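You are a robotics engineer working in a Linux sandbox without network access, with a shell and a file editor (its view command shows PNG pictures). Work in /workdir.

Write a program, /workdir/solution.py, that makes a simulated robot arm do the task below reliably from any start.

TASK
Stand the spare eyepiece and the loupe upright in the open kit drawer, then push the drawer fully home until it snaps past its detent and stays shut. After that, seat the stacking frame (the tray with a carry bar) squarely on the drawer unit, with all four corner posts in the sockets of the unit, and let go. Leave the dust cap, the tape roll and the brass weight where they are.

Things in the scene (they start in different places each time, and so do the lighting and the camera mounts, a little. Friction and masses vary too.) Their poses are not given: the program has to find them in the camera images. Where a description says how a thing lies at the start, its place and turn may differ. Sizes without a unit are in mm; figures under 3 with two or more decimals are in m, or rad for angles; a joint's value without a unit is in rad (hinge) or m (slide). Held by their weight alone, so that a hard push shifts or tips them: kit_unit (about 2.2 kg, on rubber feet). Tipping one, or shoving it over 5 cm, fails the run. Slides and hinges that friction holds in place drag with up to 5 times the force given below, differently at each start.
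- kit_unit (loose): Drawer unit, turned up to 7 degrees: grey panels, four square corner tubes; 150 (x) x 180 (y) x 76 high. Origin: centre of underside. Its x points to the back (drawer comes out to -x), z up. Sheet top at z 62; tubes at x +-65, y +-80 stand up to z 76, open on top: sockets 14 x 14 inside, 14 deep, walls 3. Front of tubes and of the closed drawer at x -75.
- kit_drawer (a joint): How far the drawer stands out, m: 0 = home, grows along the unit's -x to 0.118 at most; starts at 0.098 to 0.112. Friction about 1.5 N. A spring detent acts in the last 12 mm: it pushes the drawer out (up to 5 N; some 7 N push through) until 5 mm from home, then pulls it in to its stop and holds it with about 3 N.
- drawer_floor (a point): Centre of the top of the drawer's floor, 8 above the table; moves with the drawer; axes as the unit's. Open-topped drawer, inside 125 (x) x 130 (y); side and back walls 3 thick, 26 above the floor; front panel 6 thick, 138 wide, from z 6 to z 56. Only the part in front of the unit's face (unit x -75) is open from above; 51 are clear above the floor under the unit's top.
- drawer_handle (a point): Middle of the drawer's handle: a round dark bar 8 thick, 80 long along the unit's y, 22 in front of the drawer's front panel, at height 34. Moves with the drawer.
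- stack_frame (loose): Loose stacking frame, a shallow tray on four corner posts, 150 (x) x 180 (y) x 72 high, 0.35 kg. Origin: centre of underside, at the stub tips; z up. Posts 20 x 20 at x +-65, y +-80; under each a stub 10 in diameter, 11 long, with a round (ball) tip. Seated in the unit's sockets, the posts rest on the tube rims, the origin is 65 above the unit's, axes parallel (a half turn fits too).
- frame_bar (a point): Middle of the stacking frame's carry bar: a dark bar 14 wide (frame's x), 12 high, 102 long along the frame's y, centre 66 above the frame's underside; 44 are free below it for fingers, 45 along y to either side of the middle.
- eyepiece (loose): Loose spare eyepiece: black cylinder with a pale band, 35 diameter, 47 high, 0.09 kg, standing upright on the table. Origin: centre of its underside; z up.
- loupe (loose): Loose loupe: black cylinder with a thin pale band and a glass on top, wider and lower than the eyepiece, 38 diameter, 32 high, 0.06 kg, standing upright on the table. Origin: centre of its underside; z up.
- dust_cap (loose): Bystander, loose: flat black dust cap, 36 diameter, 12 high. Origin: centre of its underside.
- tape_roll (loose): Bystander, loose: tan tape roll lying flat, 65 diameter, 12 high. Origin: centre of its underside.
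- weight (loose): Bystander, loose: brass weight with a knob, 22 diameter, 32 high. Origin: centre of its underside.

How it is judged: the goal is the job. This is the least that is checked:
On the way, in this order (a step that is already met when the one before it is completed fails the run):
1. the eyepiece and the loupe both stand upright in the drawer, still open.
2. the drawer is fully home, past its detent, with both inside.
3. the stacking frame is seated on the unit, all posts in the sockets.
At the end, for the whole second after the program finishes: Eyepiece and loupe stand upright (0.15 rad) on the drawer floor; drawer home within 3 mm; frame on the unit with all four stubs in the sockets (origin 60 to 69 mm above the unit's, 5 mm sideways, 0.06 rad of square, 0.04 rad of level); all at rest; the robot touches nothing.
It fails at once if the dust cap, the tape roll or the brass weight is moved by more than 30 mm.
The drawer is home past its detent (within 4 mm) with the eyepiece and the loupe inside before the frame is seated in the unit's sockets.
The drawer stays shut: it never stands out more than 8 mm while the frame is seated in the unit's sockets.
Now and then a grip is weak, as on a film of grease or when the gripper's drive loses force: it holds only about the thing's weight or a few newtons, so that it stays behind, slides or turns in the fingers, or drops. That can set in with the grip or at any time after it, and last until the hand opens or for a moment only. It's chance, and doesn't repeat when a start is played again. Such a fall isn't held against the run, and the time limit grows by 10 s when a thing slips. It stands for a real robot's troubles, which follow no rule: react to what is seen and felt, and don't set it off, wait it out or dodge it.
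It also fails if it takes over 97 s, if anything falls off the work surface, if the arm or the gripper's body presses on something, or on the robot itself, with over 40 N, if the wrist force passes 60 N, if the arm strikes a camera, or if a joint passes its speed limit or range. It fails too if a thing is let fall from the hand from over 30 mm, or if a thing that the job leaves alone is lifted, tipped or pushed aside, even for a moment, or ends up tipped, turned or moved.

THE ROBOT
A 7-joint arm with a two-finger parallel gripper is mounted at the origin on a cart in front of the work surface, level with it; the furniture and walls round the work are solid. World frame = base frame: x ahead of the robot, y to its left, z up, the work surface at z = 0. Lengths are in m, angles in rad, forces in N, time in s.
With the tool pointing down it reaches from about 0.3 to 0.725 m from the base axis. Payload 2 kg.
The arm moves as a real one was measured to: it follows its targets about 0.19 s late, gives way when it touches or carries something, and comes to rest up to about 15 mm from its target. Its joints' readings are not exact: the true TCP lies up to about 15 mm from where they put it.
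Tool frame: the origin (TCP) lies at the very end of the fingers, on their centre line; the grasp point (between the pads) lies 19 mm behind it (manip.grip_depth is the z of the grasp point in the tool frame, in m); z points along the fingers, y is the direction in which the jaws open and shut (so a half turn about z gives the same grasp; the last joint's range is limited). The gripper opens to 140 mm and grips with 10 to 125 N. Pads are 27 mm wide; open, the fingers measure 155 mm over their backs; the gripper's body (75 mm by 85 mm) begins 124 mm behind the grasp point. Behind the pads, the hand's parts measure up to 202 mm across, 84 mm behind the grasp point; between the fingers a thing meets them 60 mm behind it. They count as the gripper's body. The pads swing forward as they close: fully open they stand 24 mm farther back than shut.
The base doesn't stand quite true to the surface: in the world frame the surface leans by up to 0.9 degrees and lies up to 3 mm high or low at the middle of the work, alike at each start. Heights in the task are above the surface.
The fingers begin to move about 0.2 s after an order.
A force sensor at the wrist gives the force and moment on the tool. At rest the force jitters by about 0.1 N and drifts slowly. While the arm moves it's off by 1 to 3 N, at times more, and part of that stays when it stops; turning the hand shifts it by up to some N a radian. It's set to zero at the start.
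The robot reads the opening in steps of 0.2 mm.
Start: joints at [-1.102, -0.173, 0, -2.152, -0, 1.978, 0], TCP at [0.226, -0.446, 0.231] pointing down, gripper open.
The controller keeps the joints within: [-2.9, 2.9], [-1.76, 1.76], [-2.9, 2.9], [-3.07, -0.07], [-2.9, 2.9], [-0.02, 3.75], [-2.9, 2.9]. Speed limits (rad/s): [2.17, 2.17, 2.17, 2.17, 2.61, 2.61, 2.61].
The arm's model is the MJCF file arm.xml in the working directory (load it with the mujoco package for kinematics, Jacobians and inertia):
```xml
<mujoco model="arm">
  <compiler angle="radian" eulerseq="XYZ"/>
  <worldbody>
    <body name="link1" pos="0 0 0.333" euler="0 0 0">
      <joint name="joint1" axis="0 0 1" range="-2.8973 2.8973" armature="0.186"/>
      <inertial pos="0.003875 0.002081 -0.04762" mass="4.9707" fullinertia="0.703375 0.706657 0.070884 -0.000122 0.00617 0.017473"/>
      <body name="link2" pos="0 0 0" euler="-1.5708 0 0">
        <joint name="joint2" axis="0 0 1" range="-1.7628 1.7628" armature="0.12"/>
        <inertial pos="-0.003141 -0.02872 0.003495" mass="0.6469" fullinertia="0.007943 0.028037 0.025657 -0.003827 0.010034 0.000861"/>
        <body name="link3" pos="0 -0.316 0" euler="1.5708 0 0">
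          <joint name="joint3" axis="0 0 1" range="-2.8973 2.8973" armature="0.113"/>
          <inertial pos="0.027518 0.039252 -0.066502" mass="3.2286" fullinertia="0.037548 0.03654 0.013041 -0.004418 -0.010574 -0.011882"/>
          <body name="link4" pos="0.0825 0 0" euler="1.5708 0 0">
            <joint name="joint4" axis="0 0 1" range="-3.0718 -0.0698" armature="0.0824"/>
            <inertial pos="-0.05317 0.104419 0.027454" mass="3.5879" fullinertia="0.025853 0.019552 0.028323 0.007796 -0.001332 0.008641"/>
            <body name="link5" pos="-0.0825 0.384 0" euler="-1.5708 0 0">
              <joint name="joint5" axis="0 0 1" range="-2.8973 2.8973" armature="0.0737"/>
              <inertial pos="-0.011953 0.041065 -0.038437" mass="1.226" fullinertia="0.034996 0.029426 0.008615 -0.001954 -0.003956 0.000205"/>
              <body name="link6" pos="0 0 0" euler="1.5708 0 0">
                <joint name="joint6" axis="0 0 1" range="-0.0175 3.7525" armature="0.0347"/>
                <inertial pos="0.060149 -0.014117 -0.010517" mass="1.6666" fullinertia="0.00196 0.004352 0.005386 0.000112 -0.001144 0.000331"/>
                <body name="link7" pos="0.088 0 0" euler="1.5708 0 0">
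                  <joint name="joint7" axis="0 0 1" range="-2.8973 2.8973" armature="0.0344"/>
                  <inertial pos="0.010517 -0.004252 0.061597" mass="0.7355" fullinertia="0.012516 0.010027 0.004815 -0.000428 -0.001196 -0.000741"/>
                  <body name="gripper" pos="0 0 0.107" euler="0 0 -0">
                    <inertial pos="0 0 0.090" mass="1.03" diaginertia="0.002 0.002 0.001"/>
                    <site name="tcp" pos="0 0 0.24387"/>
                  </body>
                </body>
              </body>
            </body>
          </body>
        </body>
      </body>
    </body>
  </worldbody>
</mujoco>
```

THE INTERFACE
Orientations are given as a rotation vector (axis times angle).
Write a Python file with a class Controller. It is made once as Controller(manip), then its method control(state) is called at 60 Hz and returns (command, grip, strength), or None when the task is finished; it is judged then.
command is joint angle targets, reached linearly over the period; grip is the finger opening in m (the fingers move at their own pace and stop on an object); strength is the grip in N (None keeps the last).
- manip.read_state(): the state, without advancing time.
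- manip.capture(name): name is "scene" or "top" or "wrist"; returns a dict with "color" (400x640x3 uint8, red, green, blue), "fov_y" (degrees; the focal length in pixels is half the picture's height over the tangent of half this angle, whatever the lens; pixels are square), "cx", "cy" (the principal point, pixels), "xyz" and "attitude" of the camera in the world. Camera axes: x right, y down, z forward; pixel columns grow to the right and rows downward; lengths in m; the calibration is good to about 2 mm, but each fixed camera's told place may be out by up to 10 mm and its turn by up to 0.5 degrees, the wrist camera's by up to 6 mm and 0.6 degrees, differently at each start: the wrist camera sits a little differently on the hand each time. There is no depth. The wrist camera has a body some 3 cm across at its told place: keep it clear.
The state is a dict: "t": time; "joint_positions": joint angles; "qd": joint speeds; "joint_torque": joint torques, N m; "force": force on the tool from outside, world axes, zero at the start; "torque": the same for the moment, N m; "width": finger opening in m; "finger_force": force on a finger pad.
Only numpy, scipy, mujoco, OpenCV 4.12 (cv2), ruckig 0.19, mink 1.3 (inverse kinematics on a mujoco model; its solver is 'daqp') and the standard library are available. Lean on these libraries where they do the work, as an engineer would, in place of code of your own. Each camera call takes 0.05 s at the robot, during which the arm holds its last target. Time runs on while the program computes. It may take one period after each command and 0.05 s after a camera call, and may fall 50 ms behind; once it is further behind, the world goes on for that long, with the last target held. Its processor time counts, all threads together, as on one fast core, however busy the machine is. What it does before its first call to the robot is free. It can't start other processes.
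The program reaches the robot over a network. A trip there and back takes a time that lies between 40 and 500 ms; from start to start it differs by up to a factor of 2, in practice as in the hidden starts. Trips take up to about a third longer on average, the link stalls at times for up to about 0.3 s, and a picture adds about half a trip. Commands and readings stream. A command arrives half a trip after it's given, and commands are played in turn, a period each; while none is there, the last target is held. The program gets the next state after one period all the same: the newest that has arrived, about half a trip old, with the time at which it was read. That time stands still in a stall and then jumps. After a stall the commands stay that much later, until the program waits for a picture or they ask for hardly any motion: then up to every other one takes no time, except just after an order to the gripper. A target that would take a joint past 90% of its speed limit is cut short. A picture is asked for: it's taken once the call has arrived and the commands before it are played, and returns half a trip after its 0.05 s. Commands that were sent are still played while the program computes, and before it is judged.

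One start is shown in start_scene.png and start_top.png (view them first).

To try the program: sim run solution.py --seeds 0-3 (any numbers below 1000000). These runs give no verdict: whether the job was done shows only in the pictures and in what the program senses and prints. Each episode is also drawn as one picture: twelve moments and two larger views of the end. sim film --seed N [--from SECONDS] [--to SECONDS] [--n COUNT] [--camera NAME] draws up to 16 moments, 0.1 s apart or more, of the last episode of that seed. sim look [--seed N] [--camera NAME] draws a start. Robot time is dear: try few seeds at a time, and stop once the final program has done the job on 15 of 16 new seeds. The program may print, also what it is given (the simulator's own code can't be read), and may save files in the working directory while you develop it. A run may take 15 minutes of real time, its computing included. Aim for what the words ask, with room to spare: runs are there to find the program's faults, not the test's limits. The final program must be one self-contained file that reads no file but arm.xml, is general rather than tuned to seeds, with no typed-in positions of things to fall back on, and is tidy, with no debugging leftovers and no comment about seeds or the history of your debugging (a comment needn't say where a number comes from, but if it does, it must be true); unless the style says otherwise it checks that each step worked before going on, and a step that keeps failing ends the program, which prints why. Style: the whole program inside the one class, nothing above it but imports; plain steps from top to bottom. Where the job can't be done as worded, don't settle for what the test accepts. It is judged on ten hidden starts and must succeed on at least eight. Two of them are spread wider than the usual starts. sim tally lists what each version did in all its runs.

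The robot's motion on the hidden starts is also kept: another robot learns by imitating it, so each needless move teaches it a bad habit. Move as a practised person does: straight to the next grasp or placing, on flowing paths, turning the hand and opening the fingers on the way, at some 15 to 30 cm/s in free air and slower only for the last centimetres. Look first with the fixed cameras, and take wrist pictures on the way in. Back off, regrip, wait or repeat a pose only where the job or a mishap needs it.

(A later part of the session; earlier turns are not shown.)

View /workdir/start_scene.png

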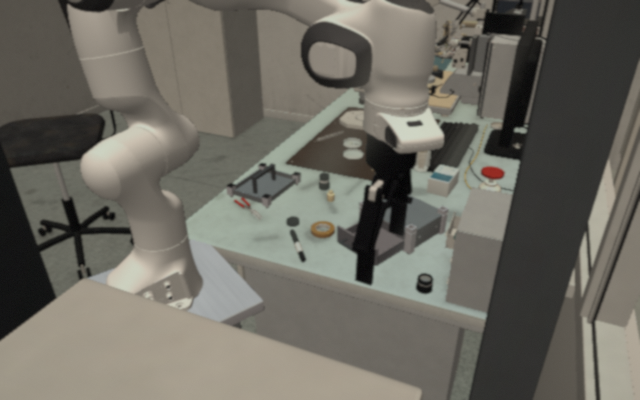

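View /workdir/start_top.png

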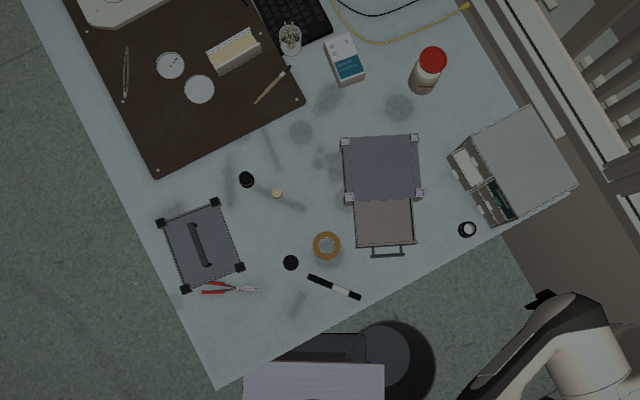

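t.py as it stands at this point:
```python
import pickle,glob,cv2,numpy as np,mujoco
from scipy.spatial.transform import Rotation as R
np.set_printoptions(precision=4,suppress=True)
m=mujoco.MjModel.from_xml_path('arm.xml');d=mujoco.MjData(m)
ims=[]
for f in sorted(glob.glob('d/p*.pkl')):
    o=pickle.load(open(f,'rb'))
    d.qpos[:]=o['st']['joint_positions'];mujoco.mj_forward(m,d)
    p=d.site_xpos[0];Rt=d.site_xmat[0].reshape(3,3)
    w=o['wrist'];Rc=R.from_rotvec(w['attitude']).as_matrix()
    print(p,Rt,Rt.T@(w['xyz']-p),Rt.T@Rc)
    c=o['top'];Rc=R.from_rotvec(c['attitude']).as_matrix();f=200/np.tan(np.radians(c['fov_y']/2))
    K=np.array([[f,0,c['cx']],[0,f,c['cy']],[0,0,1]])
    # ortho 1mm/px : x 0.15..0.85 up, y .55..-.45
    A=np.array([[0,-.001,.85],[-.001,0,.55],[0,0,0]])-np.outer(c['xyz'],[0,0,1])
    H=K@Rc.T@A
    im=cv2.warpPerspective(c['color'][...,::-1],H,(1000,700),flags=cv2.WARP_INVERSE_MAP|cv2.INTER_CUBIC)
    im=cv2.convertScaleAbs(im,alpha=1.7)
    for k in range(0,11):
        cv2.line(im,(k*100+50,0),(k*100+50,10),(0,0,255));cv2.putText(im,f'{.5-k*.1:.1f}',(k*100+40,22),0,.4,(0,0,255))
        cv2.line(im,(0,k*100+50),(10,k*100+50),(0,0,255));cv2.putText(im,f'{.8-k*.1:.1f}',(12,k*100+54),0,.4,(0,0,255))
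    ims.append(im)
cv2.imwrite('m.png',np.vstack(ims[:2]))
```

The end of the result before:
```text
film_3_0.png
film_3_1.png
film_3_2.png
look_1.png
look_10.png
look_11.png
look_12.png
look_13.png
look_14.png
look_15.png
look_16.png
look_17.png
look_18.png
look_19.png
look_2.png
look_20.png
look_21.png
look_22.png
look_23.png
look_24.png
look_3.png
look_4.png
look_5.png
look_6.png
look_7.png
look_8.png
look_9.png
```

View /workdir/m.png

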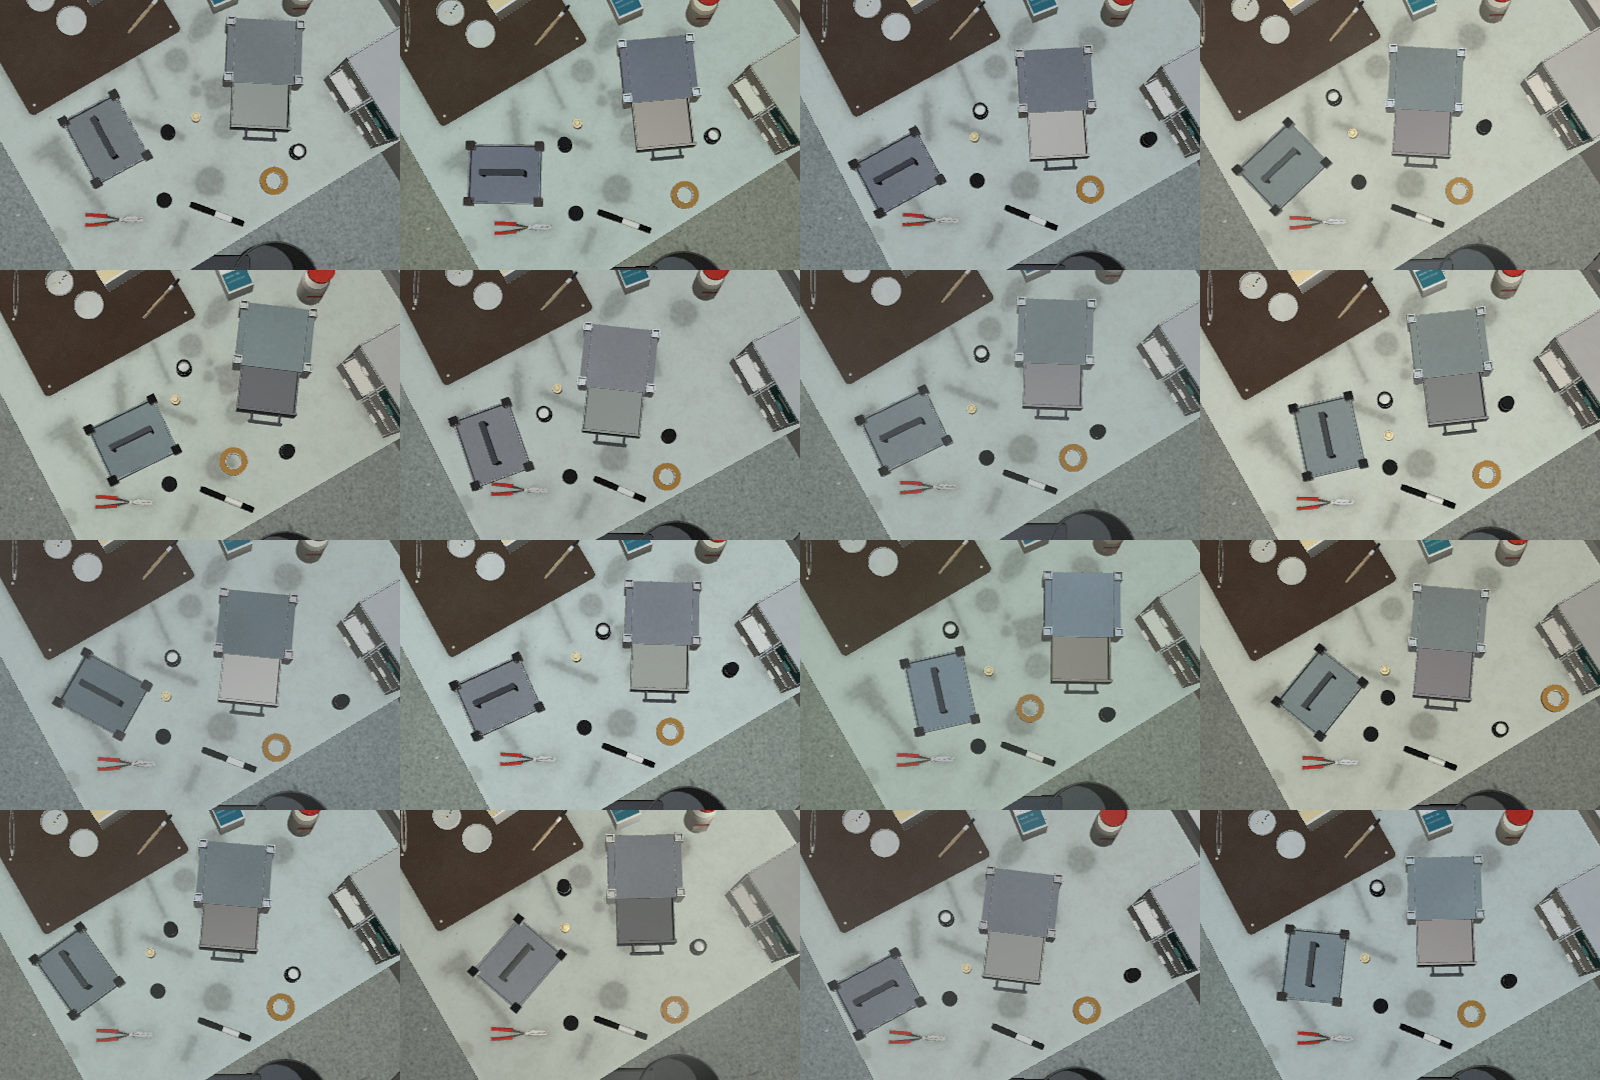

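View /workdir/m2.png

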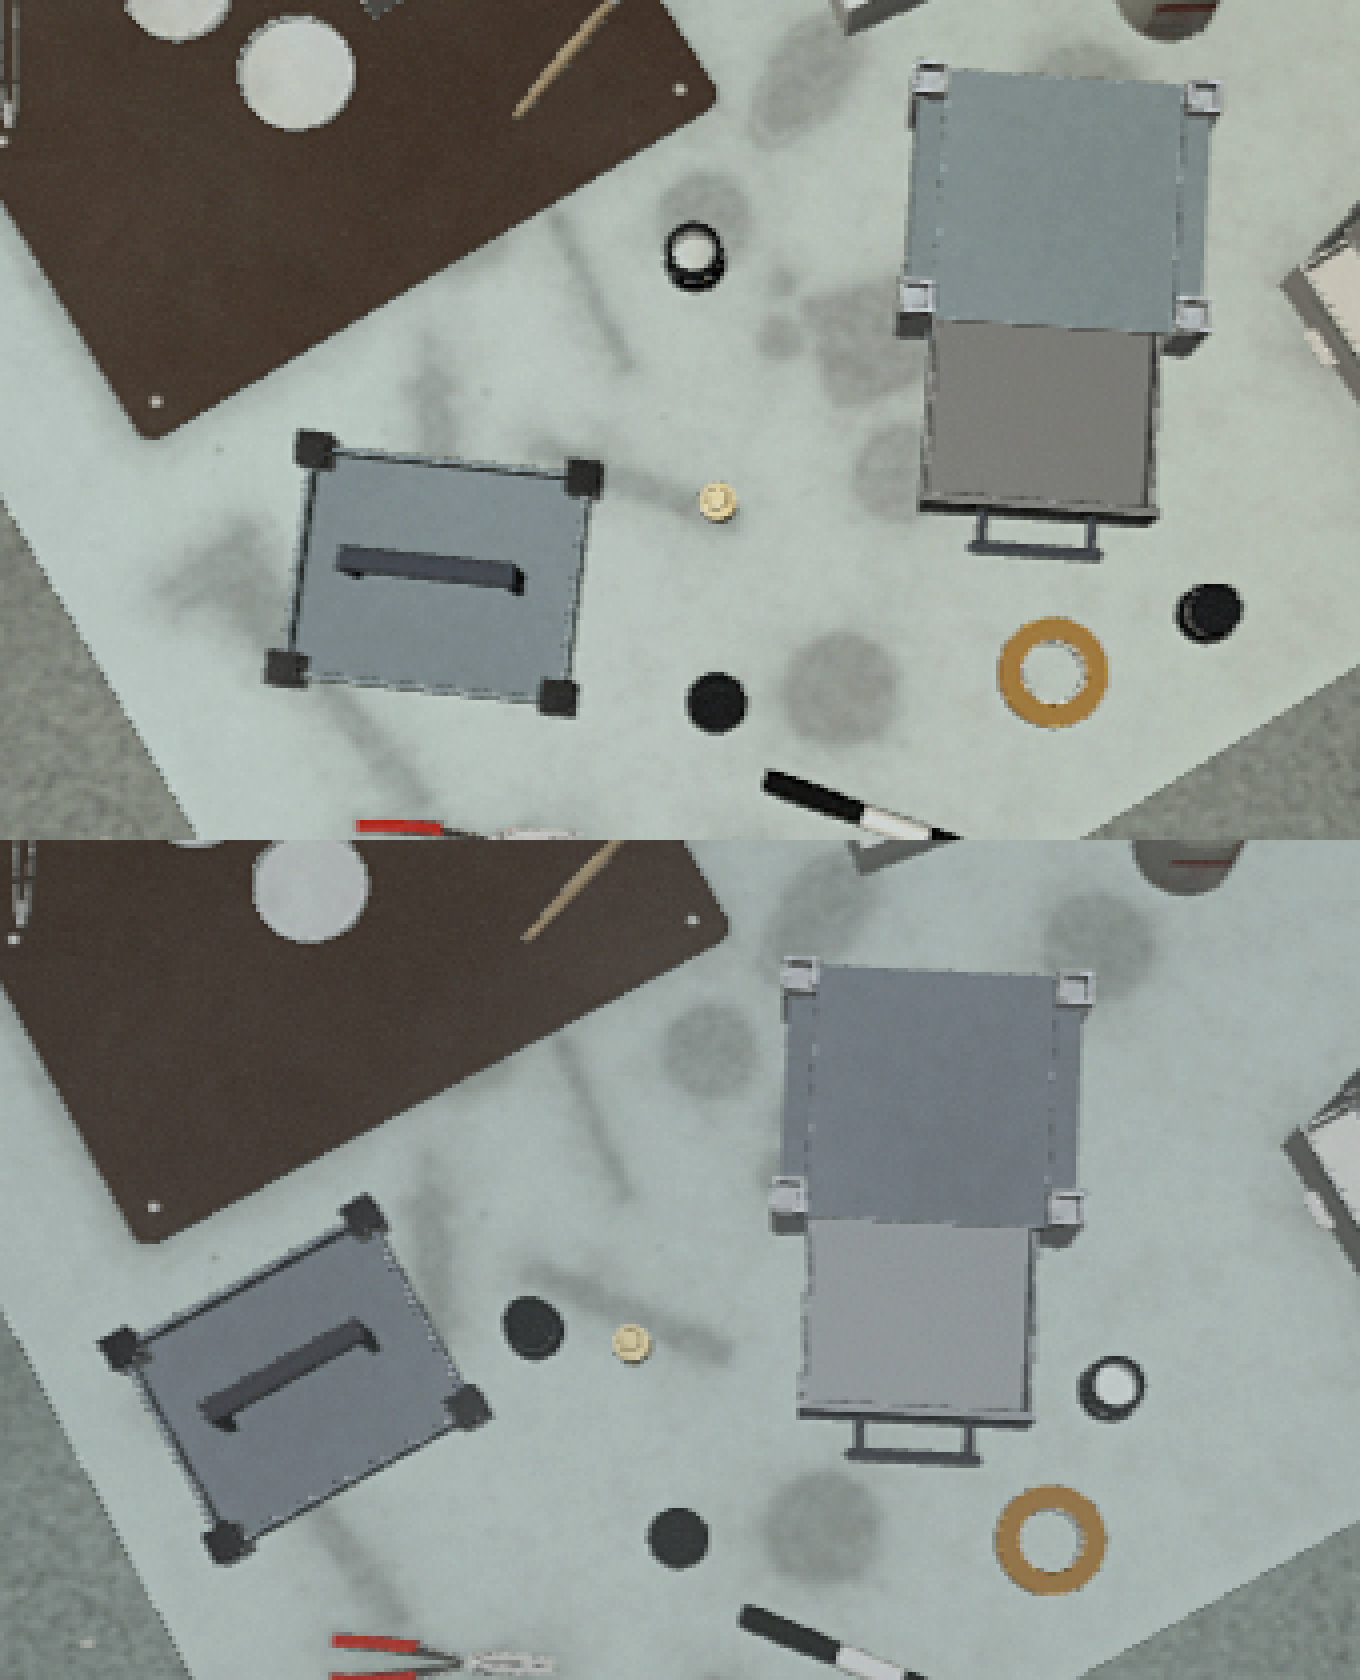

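```bash
cd /workdir; cat > probe2.py <<'E'
import numpy as np, pickle, mujoco, mink
from scipy.spatial.transform import Rotation as R
class Controller:
    def __init__(s, manip):
        s.m=manip; s.model=mujoco.MjModel.from_xml_path('arm.xml'); s.cfg=mink.Configuration(s.model)
        s.task=mink.FrameTask('tcp','site',1.,1.); s.post=mink.PostureTask(s.model,[0,0,.05,0,0,0,0]); s.post.set_target(np.zeros(7))
        s.st=manip.read_state(); s.q=s.st['joint_positions'].copy(); s.cfg.update(s.q)
        s.p=np.r_[s.cfg.get_transform_frame_to_world('tcp','site').translation(),-1.102]
        s.w=.14; s.log=[]; s.pics=[]; s.g=s.run()
    def ik(s,p):
        Rm=R.from_euler('z',p[3]).as_matrix()@np.diag([1,-1,-1.])
        s.task.set_target(mink.SE3.from_rotation_and_translation(mink.SO3.from_matrix(Rm),p[:3]))
        for _ in range(2): s.cfg.integrate_inplace(mink.solve_ik(s.cfg,[s.task,s.post],1.,'daqp',1e-6,limits=[]),1.)
        return s.cfg.q.copy()
    def go(s,p,T,hold=1.):
        a=s.p.copy();p=np.array(p);n=int(T*60)
        for i in range(1,n+1):
            u=i/n;u=u**3*(10-15*u+6*u*u); s.p=a+(p-a)*u; s.q=s.ik(s.p); yield
        for i in range(int(hold*60)): yield
    def pic(s,n='wrist'):
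        p=s.m.capture(n);p['st']=s.m.read_state();p['cmd']=s.p.copy();s.pics.append(p)
    def run(s):
        s.pic('top');s.pic()
        Y=-np.pi/2
        s.w=.07
        yield from s.go([.377,-.175,.12,Y],2.);s.pic()
        yield from s.go([.555,.043,.12,Y],1.6);s.pic()
        yield from s.go([.555,.043,.08,Y],.8);s.pic()
        s.w=.036
        yield from s.go([.535,-.14,.12,Y+.08],1.5);s.pic()
        s.w=0
        yield from s.go([.66,-.135,.17,Y+.08],1.5);s.pic()
        yield from s.go([.66,-.135,.12,Y+.08],1.);s.pic()
        s.w=.06
        yield from s.go([.50,.245,.14,.45],2.5);s.pic()
        yield from s.go([.50,.245,.09,.45],1.);s.pic()
        yield from s.go([.503,.245,.09,.45],.3)
        yield from s.go([.506,.245,.09,.45],.3)
        yield from s.go([.506,.248,.09,.45],.3)
        yield from s.go([.506,.251,.09,.45],.3)
        s.pic('scene')
        pickle.dump((s.log,s.pics),open('/workdir/d/dyn.pkl','wb'))
    def control(s,st):
        s.st=st
        try: next(s.g)
        except StopIteration: return None
        s.log.append((st,s.q.copy(),s.p.copy(),s.w))
        return s.q,s.w,40
E
sim run probe2.py --seeds 1; cat > t.py <<'E'
import pickle,cv2,numpy as np,mujoco
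np.set_printoptions(precision=4,suppress=True,linewidth=200)
log,pics=pickle.load(open('d/dyn.pkl','rb'))
I=[p['color'][...,::-1] for p in pics[2:10]]
cv2.imwrite('m.png',np.vstack([np.hstack(I[i:i+2]) for i in (0,2,4,6)]))
m=mujoco.MjModel.from_xml_path('arm.xml');d=mujoco.MjData(m)
for st,q,p,w in log[::10]:
    d.qpos[:]=st['joint_positions'];mujoco.mj_forward(m,d)
    print(f"{st['t']:.2f}",p[:3],(1000*(d.site_xpos[0]-p[:3])).round(1),(1000*(st['joint_positions']-q)).round(1),st['force'].round(1),round(st['width'],4))
E
python t.py
```

View /workdir/m.png

```text
seed 1: ran (28.18 s, 0.05 s of it while the program computed)
  peaks (forces smoothed over 0.04 s; joint_speed as a share of its limit): {'wrist_N': 1.15, 'joint_speed': 0.41}
seed 1 drawn, picture: /workdir/pics/film_4_1.png
1 run
0.00 [ 0.2258 -0.4459  0.2304] [-0. -0.  0.] [-0.   1.5  0.   1.9  0.  -1.9 -0. ] [0. 0. 0.] 0.1399
0.43 [ 0.2268 -0.4441  0.2297] [-1.  -1.8  0.7] [-3.5  4.5  0.   7.1 -0.  -4.  -6.6] [-0.1  0.1 -0.2] 0.1399
0.59 [ 0.232  -0.4349  0.2259] [ -6.2 -10.8   4.2] [-21.2  19.6   0.   32.3  -0.  -14.7 -40.1] [-0.  -0.1 -0.2] 0.126
0.76 [ 0.2428 -0.4154  0.218 ] [-16.9 -27.7   9.8] [ -57.4   49.7    0.    79.2   -0.   -36.7 -109.8] [-0.7 -0.  -0.7] 0.0843
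0.93 [ 0.2594 -0.3856  0.2059] [-27.1 -46.8  14.8] [ -99.1   87.4    0.   133.1    0.   -64.7 -185. ] [-1.3 -0.6 -0.5] 0.07
1.10 [ 0.2805 -0.348   0.1905] [-32.1 -61.8  19. ] [-135.   108.     1.6  164.6    0.   -82.3 -245.4] [-1.6 -0.8  0. ] 0.07
1.26 [ 0.3038 -0.3062  0.1735] [-35.5 -72.4  23.5] [-169.1  106.     4.6  173.     0.   -95.6 -298.6] [-0.2  0.3 -0.1] 0.07
1.43 [ 0.3268 -0.2649  0.1566] [-34.  -70.9  24. ] [-179.3   79.3    7.8  147.5   -0.   -97.8 -309.6] [ 2.5  1.1 -1.7] 0.07
1.60 [ 0.3471 -0.2286  0.1418] [-31.  -63.6  21.9] [-171.8   45.9    9.6  110.4    0.   -93.2 -293.9] [-0.8  2.4 -1.8] 0.07
1.76 [ 0.3627 -0.2007  0.1305] [-29.6 -56.5  19.6] [-160.7   18.    10.5   78.4    0.   -87.7 -275.5] [-1.4 -0.3 -0.2] 0.07
1.93 [ 0.3723 -0.1834  0.1234] [-23.1 -41.6  13.9] [-123.1    2.5   10.5   47.9    0.   -69.3 -209.2] [ 0.7 -0.2  0.2] 0.07
2.10 [ 0.3764 -0.176   0.1204] [-13.9 -20.2   7.5] [ -67.    -4.2   10.4   22.5    0.   -46.  -119. ] [-0.2  0.7 -0.4] 0.07
2.27 [ 0.377 -0.175  0.12 ] [-7.2 -5.1  3. ] [-27.1  -3.3  10.5   9.7   0.  -29.1 -52.6] [0.4 0.5 0.3] 0.07
2.43 [ 0.377 -0.175  0.12 ] [-4.6  0.1  0.8] [-12.9   0.   10.4   6.1  -0.  -21.4 -24.7] [-0.8 -0.1 -0.2] 0.07
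2.59 [ 0.377 -0.175  0.12 ] [-4.3  0.1  0.4] [-12.4   1.2  10.3   6.    0.  -19.8 -19.7] [-0.7  0.1 -0.2] 0.07
2.76 [ 0.377 -0.175  0.12 ] [-4.2  0.1  0.4] [-12.4   1.2  10.3   6.1   0.  -19.5 -18.6] [-0.9 -0.2  0.1] 0.07
2.92 [ 0.377 -0.175  0.12 ] [-4.2  0.   0.4] [-12.4   1.3  10.3   6.1   0.  -19.4 -18.3] [-0.9  0.   0. ] 0.07
3.09 [ 0.377 -0.175  0.12 ] [-4.2  0.1  0.4] [-12.4   1.3  10.3   6.1   0.  -19.5 -18.2] [-0.8  0.1 -0.1] 0.07
3.26 [ 0.377 -0.175  0.12 ] [-4.2  0.   0.4] [-12.5   1.3  10.3   6.1   0.  -19.5 -18.2] [-0.6 -0.1  0.1] 0.07
3.59 [ 0.3792 -0.1723  0.12  ] [-6.5 -2.7  0.4] [-20.6  -1.5  10.3   3.4   0.  -19.6 -26.4] [-0.7  0.  -0.2] 0.07
3.75 [ 0.3901 -0.159   0.12  ] [-17.1 -15.9   0.4] [-59.7 -16.2  10.3 -10.8   0.  -19.9 -64.7] [-0.5 -0.3 -0.2] 0.07
3.92 [ 0.4117 -0.1326  0.12  ] [-35.2 -36.9   0. ] [-119.8  -49.2   10.3  -44.9    0.   -16.8 -123.2] [-1.9 -1.2 -0.7] 0.07
4.09 [ 0.442  -0.0954  0.12  ] [-53.8 -55.4  -0.9] [-166.3  -98.7   10.3 -100.1    0.    -7.7 -169.9] [-1.3 -1.  -0.7] 0.07
4.25 [ 0.4764 -0.0533  0.12  ] [-66.  -67.9   0.3] [-184.4 -149.3   10.3 -156.5    0.     3.  -189.7] [-1.1 -2.  -0.5] 0.07
4.42 [ 0.509  -0.0133  0.12  ] [-65.6 -66.1   2.5] [-160.1 -175.1   10.3 -190.7    0.    17.5 -167.7] [-0.8 -1.6  1.4] 0.07
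4.58 [0.5346 0.018  0.12  ] [-58.3 -57.3   3.4] [-125.6 -173.5   10.3 -199.6    0.    34.7 -134.6] [ 0.1 -0.9  1.4] 0.07
4.76 [0.5497 0.0365 0.12  ] [-39.3 -36.3   2.1] [ -76.1 -130.2   10.3 -161.2   -0.    47.6  -85.8] [ 0.3 -0.5  0.2] 0.07
4.92 [0.5548 0.0427 0.12  ] [-21.4 -16.7  -0.5] [ -38.5  -76.8   10.3 -105.2    0.    46.5  -48.1] [-0.5  0.8 -0.4] 0.07
5.09 [0.555 0.043 0.12 ] [-7.6 -2.7 -3.2] [-14.4 -29.3  10.3 -51.1   0.   36.  -22.9] [-0.5  0.7  0.3] 0.07
5.26 [0.555 0.043 0.12 ] [-2.9 -0.5 -4.3] [-11.  -11.7  10.1 -30.4   0.   29.8 -18. ] [-0.5  0.4 -0.3] 0.07
5.42 [0.555 0.043 0.12 ] [-2.1 -1.  -4. ] [-11.   -9.3   9.2 -26.2  -0.   27.  -18. ] [-0.6 -0.1  0.1] 0.07
5.59 [0.555 0.043 0.12 ] [-2.  -1.1 -3.7] [-11.   -9.3   9.  -25.2   0.   25.9 -18. ] [-0.6 -0.   0.1] 0.07
5.75 [0.555 0.043 0.12 ] [-2.  -1.1 -3.7] [-11.   -9.3   9.1 -25.2   0.   25.8 -18. ] [-0.7  0.   0.1] 0.07
5.92 [0.555 0.043 0.12 ] [-2.1 -1.1 -3.7] [-11.   -9.3   9.  -25.2   0.   25.7 -18. ] [-0.8 -0.1  0.1] 0.07
6.24 [0.555  0.043  0.1196] [-2.  -1.1 -3.3] [-11.   -9.7   9.  -24.7   0.   24.8 -18. ] [-0.7 -0.2  0.2] 0.07
6.41 [0.555  0.043  0.1128] [-2.  -1.1  3.5] [-11.  -18.9   9.  -17.6   0.    8.5 -18. ] [-0.9 -0.2  0.2] 0.07
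6.58 [0.555  0.043  0.0984] [-2.4 -1.1 16.9] [-11.  -37.4   9.   -3.7   0.  -25.7 -18. ] [-1.   0.2  0.8] 0.07
6.74 [0.555  0.043  0.0851] [-4.9 -1.3 23.6] [-11.  -45.5   9.    7.8  -0.  -56.8 -17.9] [-0.8 -0.9  1.1] 0.07
6.92 [0.555  0.043  0.0801] [-4.8 -1.2 14.9] [-11.  -26.9   9.1   9.7  -0.  -47.8 -17.8] [-1.5  0.3 -0.3] 0.07
7.08 [0.555 0.043 0.08 ] [-4.7 -1.2  2.7] [-11.   -4.3   9.    6.1   0.  -26.2 -17.8] [-0.6 -0.1  0.2] 0.07
7.25 [0.555 0.043 0.08 ] [-4.4 -1.1 -2. ] [-11.    5.3   9.    5.8   0.  -18.2 -17.8] [-0.8 -0.3 -0.2] 0.07
7.42 [0.555 0.043 0.08 ] [-4.1 -1.1 -2. ] [-11.    5.4   9.    5.8   0.  -17.1 -17.8] [-0.9 -0.4  0. ] 0.07
7.58 [0.555 0.043 0.08 ] [-4.  -1.1 -1.9] [-11.    5.4   9.    5.9   0.  -16.9 -17.8] [-0.9 -0.4  0.2] 0.07
7.74 [0.555 0.043 0.08 ] [-4.  -1.1 -1.9] [-11.    5.4   9.    5.9  -0.  -16.8 -17.8] [-0.7 -0.3  0.3] 0.07
7.92 [0.555 0.043 0.08 ] [-4.  -1.1 -1.9] [-11.    5.4   9.    5.9   0.  -16.8 -17.8] [-0.9 -0.3  0.1] 0.07
8.22 [0.5549 0.0422 0.0802] [-3.9 -0.4 -2.1] [ -9.6   6.    9.    6.2   0.  -16.6 -16.1] [-1.  -0.5  0.4] 0.07
8.40 [0.554  0.0339 0.082 ] [-3.   7.9 -3.9] [  5.2  12.8   8.9  10.2  -0.  -13.8   2.4] [-0.6 -0.2  0.3] 0.0691
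8.57 [0.5517 0.0132 0.0865] [-0.6 26.6 -8.5] [42.4 28.3  5.4 18.1 -0.  -6.2 48.7] [-0.9  0.4 -0. ] 0.0362
8.73 [ 0.5483 -0.0186  0.0935] [  3.6  48.5 -15.2] [ 86.4  47.4   1.6  24.3   0.    7.2 112.4] [-0.1  0.7 -0.7] 0.036
8.89 [ 0.5442 -0.0561  0.1017] [ 10.   62.5 -20.2] [115.2  58.   -0.9  22.3   0.   25.5 151.3] [-1.1 -0.1 -1.1] 0.036
9.07 [ 0.5402 -0.0921  0.1095] [ 14.8  59.1 -20.5] [113.7  51.6  -4.    9.9  -0.   41.9 151.4] [-0.2  0.1 -0.3] 0.036
9.23 [ 0.5372 -0.12    0.1156] [ 13.2  46.5 -18.3] [ 92.9  36.3  -5.6  -5.    0.   44.7 127.8] [ 0.2 -0.5  0.9] 0.036
9.39 [ 0.5355 -0.1356  0.119 ] [  8.4  29.4 -14.9] [ 61.2  21.2  -5.8 -15.8   0.   42.1  90.2] [-1.2 -0.9 -0.7] 0.036
9.56 [ 0.535  -0.1399  0.12  ] [  3.4  10.4 -11. ] [ 25.8  12.   -5.8 -16.9  -0.   34.9  46.1] [-0.3 -0.2  0.6] 0.036
9.72 [ 0.535 -0.14   0.12 ] [ 1.6  0.  -8.4] [  6.9  10.2  -5.8 -12.1   0.   28.8  20.5] [-0.3 -1.   0. ] 0.036
9.90 [ 0.535 -0.14   0.12 ] [ 1.5 -1.  -8. ] [  4.9  10.2  -5.7 -10.8   0.   27.3  15.4] [-0.8 -0.1  0.1] 0.036
10.07 [ 0.535 -0.14   0.12 ] [ 1.4 -0.9 -8. ] [  5.   10.2  -5.7 -10.8  -0.   27.   14.6] [-0.7  0.1 -0.1] 0.036
10.23 [ 0.535 -0.14   0.12 ] [ 1.4 -0.9 -8. ] [  4.9  10.2  -5.7 -10.8  -0.   27.   14.4] [-0.8 -0.1  0.2] 0.036
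10.39 [ 0.535 -0.14   0.12 ] [ 1.4 -0.9 -8. ] [  5.   10.2  -5.7 -10.8  -0.   27.   14.4] [-0.8 -0.1 -0.1] 0.036
10.57 [ 0.535 -0.14   0.12 ] [ 1.4 -0.9 -8. ] [  5.   10.2  -5.7 -10.8   0.   27.   14.4] [-0.7 -0.1 -0. ] 0.036
10.88 [ 0.5355 -0.14    0.1202] [ 0.9 -1.  -8.2] [  4.7   9.1  -5.7 -12.8  -0.   27.9  14.1] [-0.5 -0.2  0.1] 0.036
11.05 [ 0.5412 -0.1398  0.1225] [ -4.8  -1.2 -10.5] [  1.7  -3.1  -5.7 -35.3   0.   38.2  11.2] [-0.7  0.   0. ] 0.036
11.22 [ 0.5554 -0.1392  0.1282] [-18.1  -1.8 -14.8] [ -5.4 -34.   -5.5 -88.5   0.   61.    4. ] [-0.8  0.1 -0. ] 0.0005
11.38 [ 0.5771 -0.1383  0.1368] [-34.8  -2.4 -16.9] [ -15.6  -81.4   -2.9 -159.3   -0.    87.6   -6.3] [-1.  -0.2  0.1] 0.0
11.55 [ 0.6027 -0.1373  0.1471] [-46.9  -2.9 -17. ] [ -22.  -123.2   -1.  -219.5   -0.   110.3  -17.6] [-1.3 -0.7  0.7] 0.0
11.72 [ 0.6273 -0.1363  0.1569] [-50.3  -2.8 -16.1] [ -22.  -143.5   -0.7 -249.9    0.   122.8  -27.6] [-0.6 -1.5  0.4] 0.0
11.89 [ 0.6463 -0.1355  0.1645] [-43.5  -2.4 -13.1] [ -17.6 -135.1   -0.6 -234.3    0.   116.   -31.1] [-0.9  0.8  1.3] 0.0
12.05 [ 0.657  -0.1351  0.1688] [-32.2  -1.9  -9.5] [ -12.4 -108.8   -0.7 -189.3    0.    96.2  -27.8] [ 0.6 -0.3  0.1] 0.0
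12.22 [ 0.66  -0.135  0.17 ] [-17.6  -1.5  -5.6] [  -7.   -66.4   -0.7 -117.    -0.    64.2  -23. ] [0.5 0.1 1. ] 0.0
12.39 [ 0.66  -0.135  0.17 ] [-7.2 -1.8 -3.8] [ -4.1 -32.4  -0.7 -61.4   0.   40.3 -20.1] [ 0.3 -0.5  0.1] 0.0
12.55 [ 0.66  -0.135  0.17 ] [-4.  -2.3 -4. ] [ -3.9 -19.3  -0.6 -41.8   0.   32.  -19.7] [-0.3 -0.   0.5] 0.0
12.72 [ 0.66  -0.135  0.17 ] [-3.2 -2.5 -4. ] [ -3.9 -15.6  -0.7 -35.9   0.   28.8 -19.6] [-0.7 -0.1  0.3] 0.0
12.89 [ 0.66  -0.135  0.17 ] [-3.1 -2.5 -3.7] [ -3.9 -15.3  -0.7 -34.6  -0.   27.6 -19.5] [-0.6 -0.1  0.2] 0.0
13.06 [ 0.66  -0.135  0.17 ] [-3.  -2.5 -3.5] [ -3.9 -15.3  -0.6 -34.3   0.   27.4 -19.5] [-0.8 -0.1  0.3] 0.0
13.22 [ 0.66  -0.135  0.17 ] [-3.1 -2.5 -3.5] [ -3.9 -15.3  -0.7 -34.3  -0.   27.3 -19.6] [-0.7 -0.   0.2] 0.0
13.53 [ 0.66   -0.135   0.1693] [-3.  -2.5 -2.9] [ -3.9 -15.7  -0.7 -33.1  -0.   25.8 -19.6] [-0.7  0.   0.4] 0.0
13.70 [ 0.66   -0.135   0.1629] [-3.1 -2.5  3.5] [ -3.9 -19.8  -0.7 -22.8   0.   11.3 -19.5] [-0.7 -0.   0.1] 0.0
13.87 [ 0.66   -0.135   0.1497] [-3.4 -2.4 15.3] [ -3.9 -27.2  -0.6  -2.8  -0.  -18.3 -19.5] [-0.2  0.1  0.3] 0.0
14.03 [ 0.66   -0.135   0.1345] [-5.  -2.1 23.9] [ -3.9 -29.7  -0.6  18.1  -0.  -51.5 -19.4] [-0.4 -0.3  0.4] 0.0
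14.20 [ 0.66   -0.135   0.1236] [-5.1 -2.1 21.9] [ -3.9 -21.6  -0.7  27.1   0.  -60.1 -19.3] [ 0.1 -0.2  1.4] 0.0
14.37 [ 0.66   -0.135   0.1201] [-4.6 -2.2  9.8] [ -3.9  -6.7  -0.6  18.8   0.  -40.2 -19.3] [-0.8 -0.3  0. ] 0.0
14.53 [ 0.66  -0.135  0.12 ] [-4.6 -2.2 -0.3] [ -3.9   4.7  -0.7  10.4   0.  -22.5 -19.3] [-0.7  0.1 -0.7] 0.0
14.70 [ 0.66  -0.135  0.12 ] [-4.4 -2.2 -2.1] [ -3.9   6.7  -0.6   8.7  -0.  -18.3 -19.3] [-0.   0.   0.3] 0.0
14.87 [ 0.66  -0.135  0.12 ] [-4.1 -2.3 -2. ] [ -3.9   6.8  -0.7   8.7   0.  -17.3 -19.3] [-0.5 -0.1  0.1] 0.0
15.04 [ 0.66  -0.135  0.12 ] [-4.  -2.3 -2. ] [ -3.9   6.7  -0.6   8.7   0.  -17.2 -19.3] [-0.2 -0.   0.2] 0.0
15.20 [ 0.66  -0.135  0.12 ] [-4.  -2.3 -2. ] [ -3.9   6.7  -0.7   8.6   0.  -17.2 -19.3] [-0.3 -0.1  0. ] 0.0
15.38 [ 0.66  -0.135  0.12 ] [-4.  -2.3 -2. ] [ -3.9   6.8  -0.7   8.7   0.  -17.2 -19.3] [-0.4 -0.2  0.1] 0.0
15.73 [ 0.6598 -0.1346  0.12  ] [-3.9 -2.6 -2. ] [ -4.4   7.5  -0.6   9.7   0.  -17.5 -17.9] [-0.3  0.1  0. ] 0.0
15.91 [ 0.658  -0.1304  0.1202] [-2.1 -6.9 -2.2] [-10.1  16.   -0.6  22.3   0.  -21.6  -1.8] [-0.4  0.2  0.1] 0.0009
16.07 [ 0.653  -0.1184  0.1209] [  3.2 -17.9  -2.9] [-24.8  39.2  -0.7  56.4   0.  -32.5  43.1] [-0.9 -0.7 -0.1] 0.0391
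16.24 [ 0.644 -0.097  0.122] [ 12.6 -32.4  -5.8] [-45.   77.5  -0.2 107.3   0.  -45.5 112.1] [-0.2  0.3 -0.2] 0.0599
16.41 [ 0.631  -0.0662  0.1236] [ 22.8 -47.3  -9.5] [-68.5 115.3   1.  153.3  -0.  -55.4 173.3] [ 0.3 -0.8 -0.8] 0.0599
16.57 [ 0.6146 -0.0273  0.1257] [ 32.2 -61.7 -10.9] [-94.9 141.    2.5 184.4  -0.  -61.8 229.2] [-0.6 -0.7 -0.8] 0.0599
16.74 [0.5959 0.0173 0.128 ] [ 38.1 -68.7 -10.6] [-114.5  145.7    4.3  186.8    0.   -60.4  260.4] [0.5 1.2 0.4] 0.0599
16.91 [0.576  0.0645 0.1305] [ 41.2 -72.3 -10.1] [-130.6  137.7    6.   171.3    0.   -54.   279.1] [ 1.8 -0.5 -0.1] 0.0599
17.07 [0.5564 0.111  0.1329] [ 40.5 -71.   -9.5] [-137.9  118.     7.5  140.8    0.   -44.2  279.6] [ 0.3  0.4 -1.1] 0.0599
17.24 [0.5385 0.1537 0.1352] [ 36.6 -65.   -8.8] [-134.3   91.7    8.8  103.9    0.   -33.8  263.4] [ 1.   0.2 -1.7] 0.0599
17.40 [0.5233 0.1896 0.1371] [ 31.3 -57.5  -8. ] [-123.7   66.5    9.5   70.9    0.   -25.4  239.5] [ 0.7  0.4 -1.4] 0.0599
17.57 [0.5119 0.2167 0.1385] [ 22.6 -42.8  -6.8] [-96.   43.4   9.7  42.7   0.  -19.4 190.5] [ 0.2  2.4 -0.3] 0.0599
17.73 [0.5045 0.2343 0.1394] [ 15.4 -30.1  -5.9] [-70.5  30.4   9.7  27.9   0.  -16.4 145.9] [1.1 3.9 0.2] 0.0599
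17.91 [0.5009 0.2428 0.1399] [  7.9 -14.9  -5.1] [-40.3  24.2   9.7  21.6   0.  -15.   91.6] [ 0.6  3.2 -0.4] 0.0599
18.07 [0.5   0.245 0.14 ] [ 3.  -4.2 -4.7] [-19.2  23.    9.6  20.9   0.  -14.6  50. ] [1.  3.6 0.7] 0.0599
18.23 [0.5   0.245 0.14 ] [ 0.8  0.3 -4.7] [-10.2  22.9   9.7  20.9   0.  -14.6  27.1] [0.2 2.5 0.3] 0.0599
18.41 [0.5   0.245 0.14 ] [ 0.7  0.6 -4.7] [ -9.6  22.9   9.6  20.9  -0.  -14.6  17.9] [0.6 2.  0.2] 0.0599
18.57 [0.5   0.245 0.14 ] [ 0.7  0.6 -4.7] [ -9.5  23.    9.7  20.9   0.  -14.6  15.8] [0.3 2.3 0.3] 0.0599
18.74 [0.5   0.245 0.14 ] [ 0.7  0.6 -4.7] [ -9.6  22.9   9.6  20.9   0.  -14.6  15.2] [0.4 2.3 0.1] 0.0599
18.91 [0.5   0.245 0.14 ] [ 0.7  0.6 -4.7] [ -9.6  23.    9.7  20.9   0.  -14.6  15.1] [ 0.6  2.1 -0. ] 0.0599
19.07 [0.5   0.245 0.14 ] [ 0.7  0.6 -4.7] [ -9.6  22.9   9.6  20.9   0.  -14.6  15.1] [0.6 2.  0.1] 0.0599
19.38 [0.5    0.245  0.1393] [ 0.7  0.6 -4. ] [ -9.6  22.2   9.6  21.7  -0.  -16.2  15. ] [0.5 2.1 0.1] 0.0599
19.56 [0.5    0.245  0.1329] [0.7 0.6 2.4] [ -9.6  14.4   9.7  29.4  -0.  -31.7  15. ] [0.5 2.1 0.1] 0.0599
19.72 [0.5    0.245  0.1197] [ 0.4  0.5 14.6] [ -9.5  -2.4   9.7  41.3   0.  -59.9  15.1] [0.2 2.2 0.7] 0.0599
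19.88 [0.5    0.245  0.1045] [-0.9 -0.2 24. ] [ -9.6 -23.    9.7  40.5   0.  -76.7  15. ] [0.8 2.3 0.6] 0.0599
20.05 [0.5    0.245  0.0936] [-2.6 -1.  22.8] [ -9.6 -30.    9.7  27.9   0.  -69.5  15. ] [-0.2  2.6  0.3] 0.0599
20.23 [0.5    0.245  0.0901] [-3.6 -1.4 10.7] [ -9.6 -15.3   9.6  13.5   0.  -41.9  15. ] [0.5 3.4 0.3] 0.0599
20.38 [0.5   0.245 0.09 ] [-3.8 -1.5  1.2] [ -9.6  -0.3   9.6   6.9   0.  -22.4  15. ] [ 1.   2.3 -0.3] 0.0599
20.56 [0.5   0.245 0.09 ] [-3.4 -1.3 -1.2] [ -9.6   4.3   9.7   6.3  -0.  -17.1  15. ] [ 0.3  2.1 -0. ] 0.0599
20.72 [0.5   0.245 0.09 ] [-3.1 -1.1 -1.1] [ -9.6   4.3   9.7   6.3   0.  -16.2  15. ] [0.6 2.2 0.2] 0.0599
20.89 [0.5   0.245 0.09 ] [-3.1 -1.1 -1.1] [ -9.6   4.3   9.6   6.3  -0.  -16.1  15. ] [0.5 2.3 0.1] 0.0599
21.06 [0.5   0.245 0.09 ] [-3.1 -1.1 -1.1] [ -9.6   4.3   9.7   6.3   0.  -16.   15. ] [0.5 2.3 0.4] 0.0599
21.23 [0.5   0.245 0.09 ] [-3.  -1.1 -1. ] [ -9.6   4.3   9.7   6.3  -0.  -16.   15. ] [0.5 2.2 0.1] 0.0599
21.54 [0.5009 0.245  0.09  ] [-4.  -1.1 -1.1] [ -8.8   2.2   9.6   3.3   0.  -15.2  15.7] [0.6 2.2 0.2] 0.0599
21.72 [0.503 0.245 0.09 ] [-6.  -1.1 -1. ] [ -7.2  -2.9   9.6  -3.6   0.  -13.2  17.3] [0.5 2.1 0.1] 0.0599
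21.88 [0.503 0.245 0.09 ] [-5.7 -1.2 -1. ] [ -7.2  -2.9   9.2  -3.6   0.  -12.6  16.6] [0.6 2.1 0.2] 0.0599
22.05 [0.503 0.245 0.09 ] [-5.4 -1.5 -1. ] [ -7.2  -2.9   8.5  -3.6   0.  -12.3  15.9] [0.6 2.  0.1] 0.0599
22.21 [0.503 0.245 0.09 ] [-5.4 -1.6 -1. ] [ -7.2  -2.9   8.5  -3.6   0.  -12.3  15.7] [0.5 2.3 0.1] 0.0599
22.38 [0.503 0.245 0.09 ] [-5.4 -1.6 -1. ] [ -7.2  -2.9   8.5  -3.6  -0.  -12.3  15.7] [0.4 2.  0.2] 0.0599
22.55 [0.503 0.245 0.09 ] [-5.4 -1.6 -1. ] [ -7.2  -2.9   8.5  -3.6  -0.  -12.2  15.7] [0.4 2.3 0.2] 0.0599
22.72 [0.503 0.245 0.09 ] [-5.4 -1.6 -1. ] [ -7.2  -2.9   8.5  -3.6  -0.  -12.2  15.7] [0.4 2.3 0.1] 0.0599
22.88 [0.5045 0.245  0.09  ] [-6.9 -1.6 -1. ] [ -6.   -6.5   8.5  -8.6   0.  -10.9  16.9] [0.5 2.4 0.3] 0.0599
23.05 [0.506 0.245 0.09 ] [-8.3 -1.6 -1. ] [ -4.9 -10.2   8.3 -13.6   0.   -9.3  17.9] [ 0.4  2.5 -0. ] 0.0599
23.22 [0.506 0.245 0.09 ] [-7.9 -2.1 -0.9] [ -4.9 -10.2   7.3 -13.6  -0.   -8.7  16.7] [0.8 2.2 0.1] 0.0599
23.38 [0.506 0.245 0.09 ] [-7.7 -2.3 -0.9] [ -4.9 -10.2   6.8 -13.6   0.   -8.5  16.1] [0.4 2.2 0.3] 0.0599
23.55 [0.506 0.245 0.09 ] [-7.6 -2.3 -0.9] [ -4.8 -10.2   6.8 -13.6  -0.   -8.4  16.1] [0.6 2.4 0.4] 0.0599
23.71 [0.506 0.245 0.09 ] [-7.6 -2.3 -0.9] [ -4.9 -10.2   6.7 -13.6   0.   -8.4  16.1] [0.6 2.4 0.1] 0.0599
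23.88 [0.506 0.245 0.09 ] [-7.6 -2.3 -0.9] [ -4.9 -10.2   6.8 -13.6   0.   -8.4  16.1] [0.5 2.5 0.2] 0.0599
24.04 [0.506 0.245 0.09 ] [-7.6 -2.3 -0.9] [ -4.9 -10.2   6.8 -13.6   0.   -8.4  16.1] [0.5 2.5 0.2] 0.0599
24.22 [0.506  0.2471 0.09  ] [-7.6 -4.4 -0.9] [ -8.2 -12.6   6.8 -17.   -0.   -7.5  12.7] [0.5 2.6 0.2] 0.0599
24.38 [0.506 0.248 0.09 ] [-7.6 -5.3 -0.9] [ -9.7 -13.7   6.8 -18.5   0.   -7.   11.3] [0.6 2.4 0.2] 0.0599
24.55 [0.506 0.248 0.09 ] [-7.5 -5.3 -0.9] [ -9.7 -13.5   6.7 -18.4   0.   -6.7  11.3] [ 0.7  2.5 -0. ] 0.0599
24.71 [0.506 0.248 0.09 ] [-7.5 -5.2 -1. ] [ -9.6 -13.3   6.7 -18.2   0.   -6.6  11.3] [ 0.4  2.4 -0.1] 0.0599
24.88 [0.506 0.248 0.09 ] [-7.4 -5.2 -1. ] [ -9.7 -13.2   6.7 -18.2   0.   -6.6  11.3] [0.5 2.3 0.2] 0.0599
25.04 [0.506 0.248 0.09 ] [-7.4 -5.2 -1. ] [ -9.7 -13.2   6.8 -18.2   0.   -6.6  11.3] [0.4 2.4 0.3] 0.0599
25.22 [0.506 0.248 0.09 ] [-7.4 -5.2 -1. ] [ -9.7 -13.2   6.8 -18.2   0.   -6.6  11.3] [ 0.5  2.6 -0. ] 0.0599
25.38 [0.506  0.2481 0.09  ] [-7.4 -5.3 -1. ] [ -9.8 -13.4   6.7 -18.3   0.   -6.5  11.1] [0.6 2.3 0.2] 0.0599
25.55 [0.506  0.2506 0.09  ] [-7.4 -7.8 -1. ] [-13.8 -16.3   6.8 -22.4   0.   -5.4   7.2] [ 0.5  2.4 -0.1] 0.0599
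25.71 [0.506 0.251 0.09 ] [-7.3 -7.6 -0.9] [-13.5 -16.2   6.8 -22.1   0.   -5.2   6.5] [ 0.9  2.2 -0. ] 0.0599
25.88 [0.506 0.251 0.09 ] [-7.2 -5.8 -0.9] [-10.7 -14.4   6.7 -19.8   0.   -5.2   6.5] [0.8 2.9 0.2] 0.0599
26.05 [0.506 0.251 0.09 ] [-7.2 -5.2 -1. ] [ -9.8 -13.4   6.8 -18.8   0.   -5.2   6.5] [0.8 2.4 0.1] 0.0599
26.22 [0.506 0.251 0.09 ] [-7.1 -5.2 -1.1] [ -9.8 -13.1   6.7 -18.6   0.   -5.2   6.5] [0.6 2.4 0. ] 0.0599
26.38 [0.506 0.251 0.09 ] [-7.1 -5.2 -1.1] [ -9.8 -13.1   6.7 -18.5  -0.   -5.2   6.5] [ 0.6  2.4 -0.1] 0.0599
26.54 [0.506 0.251 0.09 ] [-7.1 -5.2 -1. ] [ -9.8 -13.1   6.7 -18.5  -0.   -5.2   6.5] [ 0.6  2.5 -0.1] 0.0599
```

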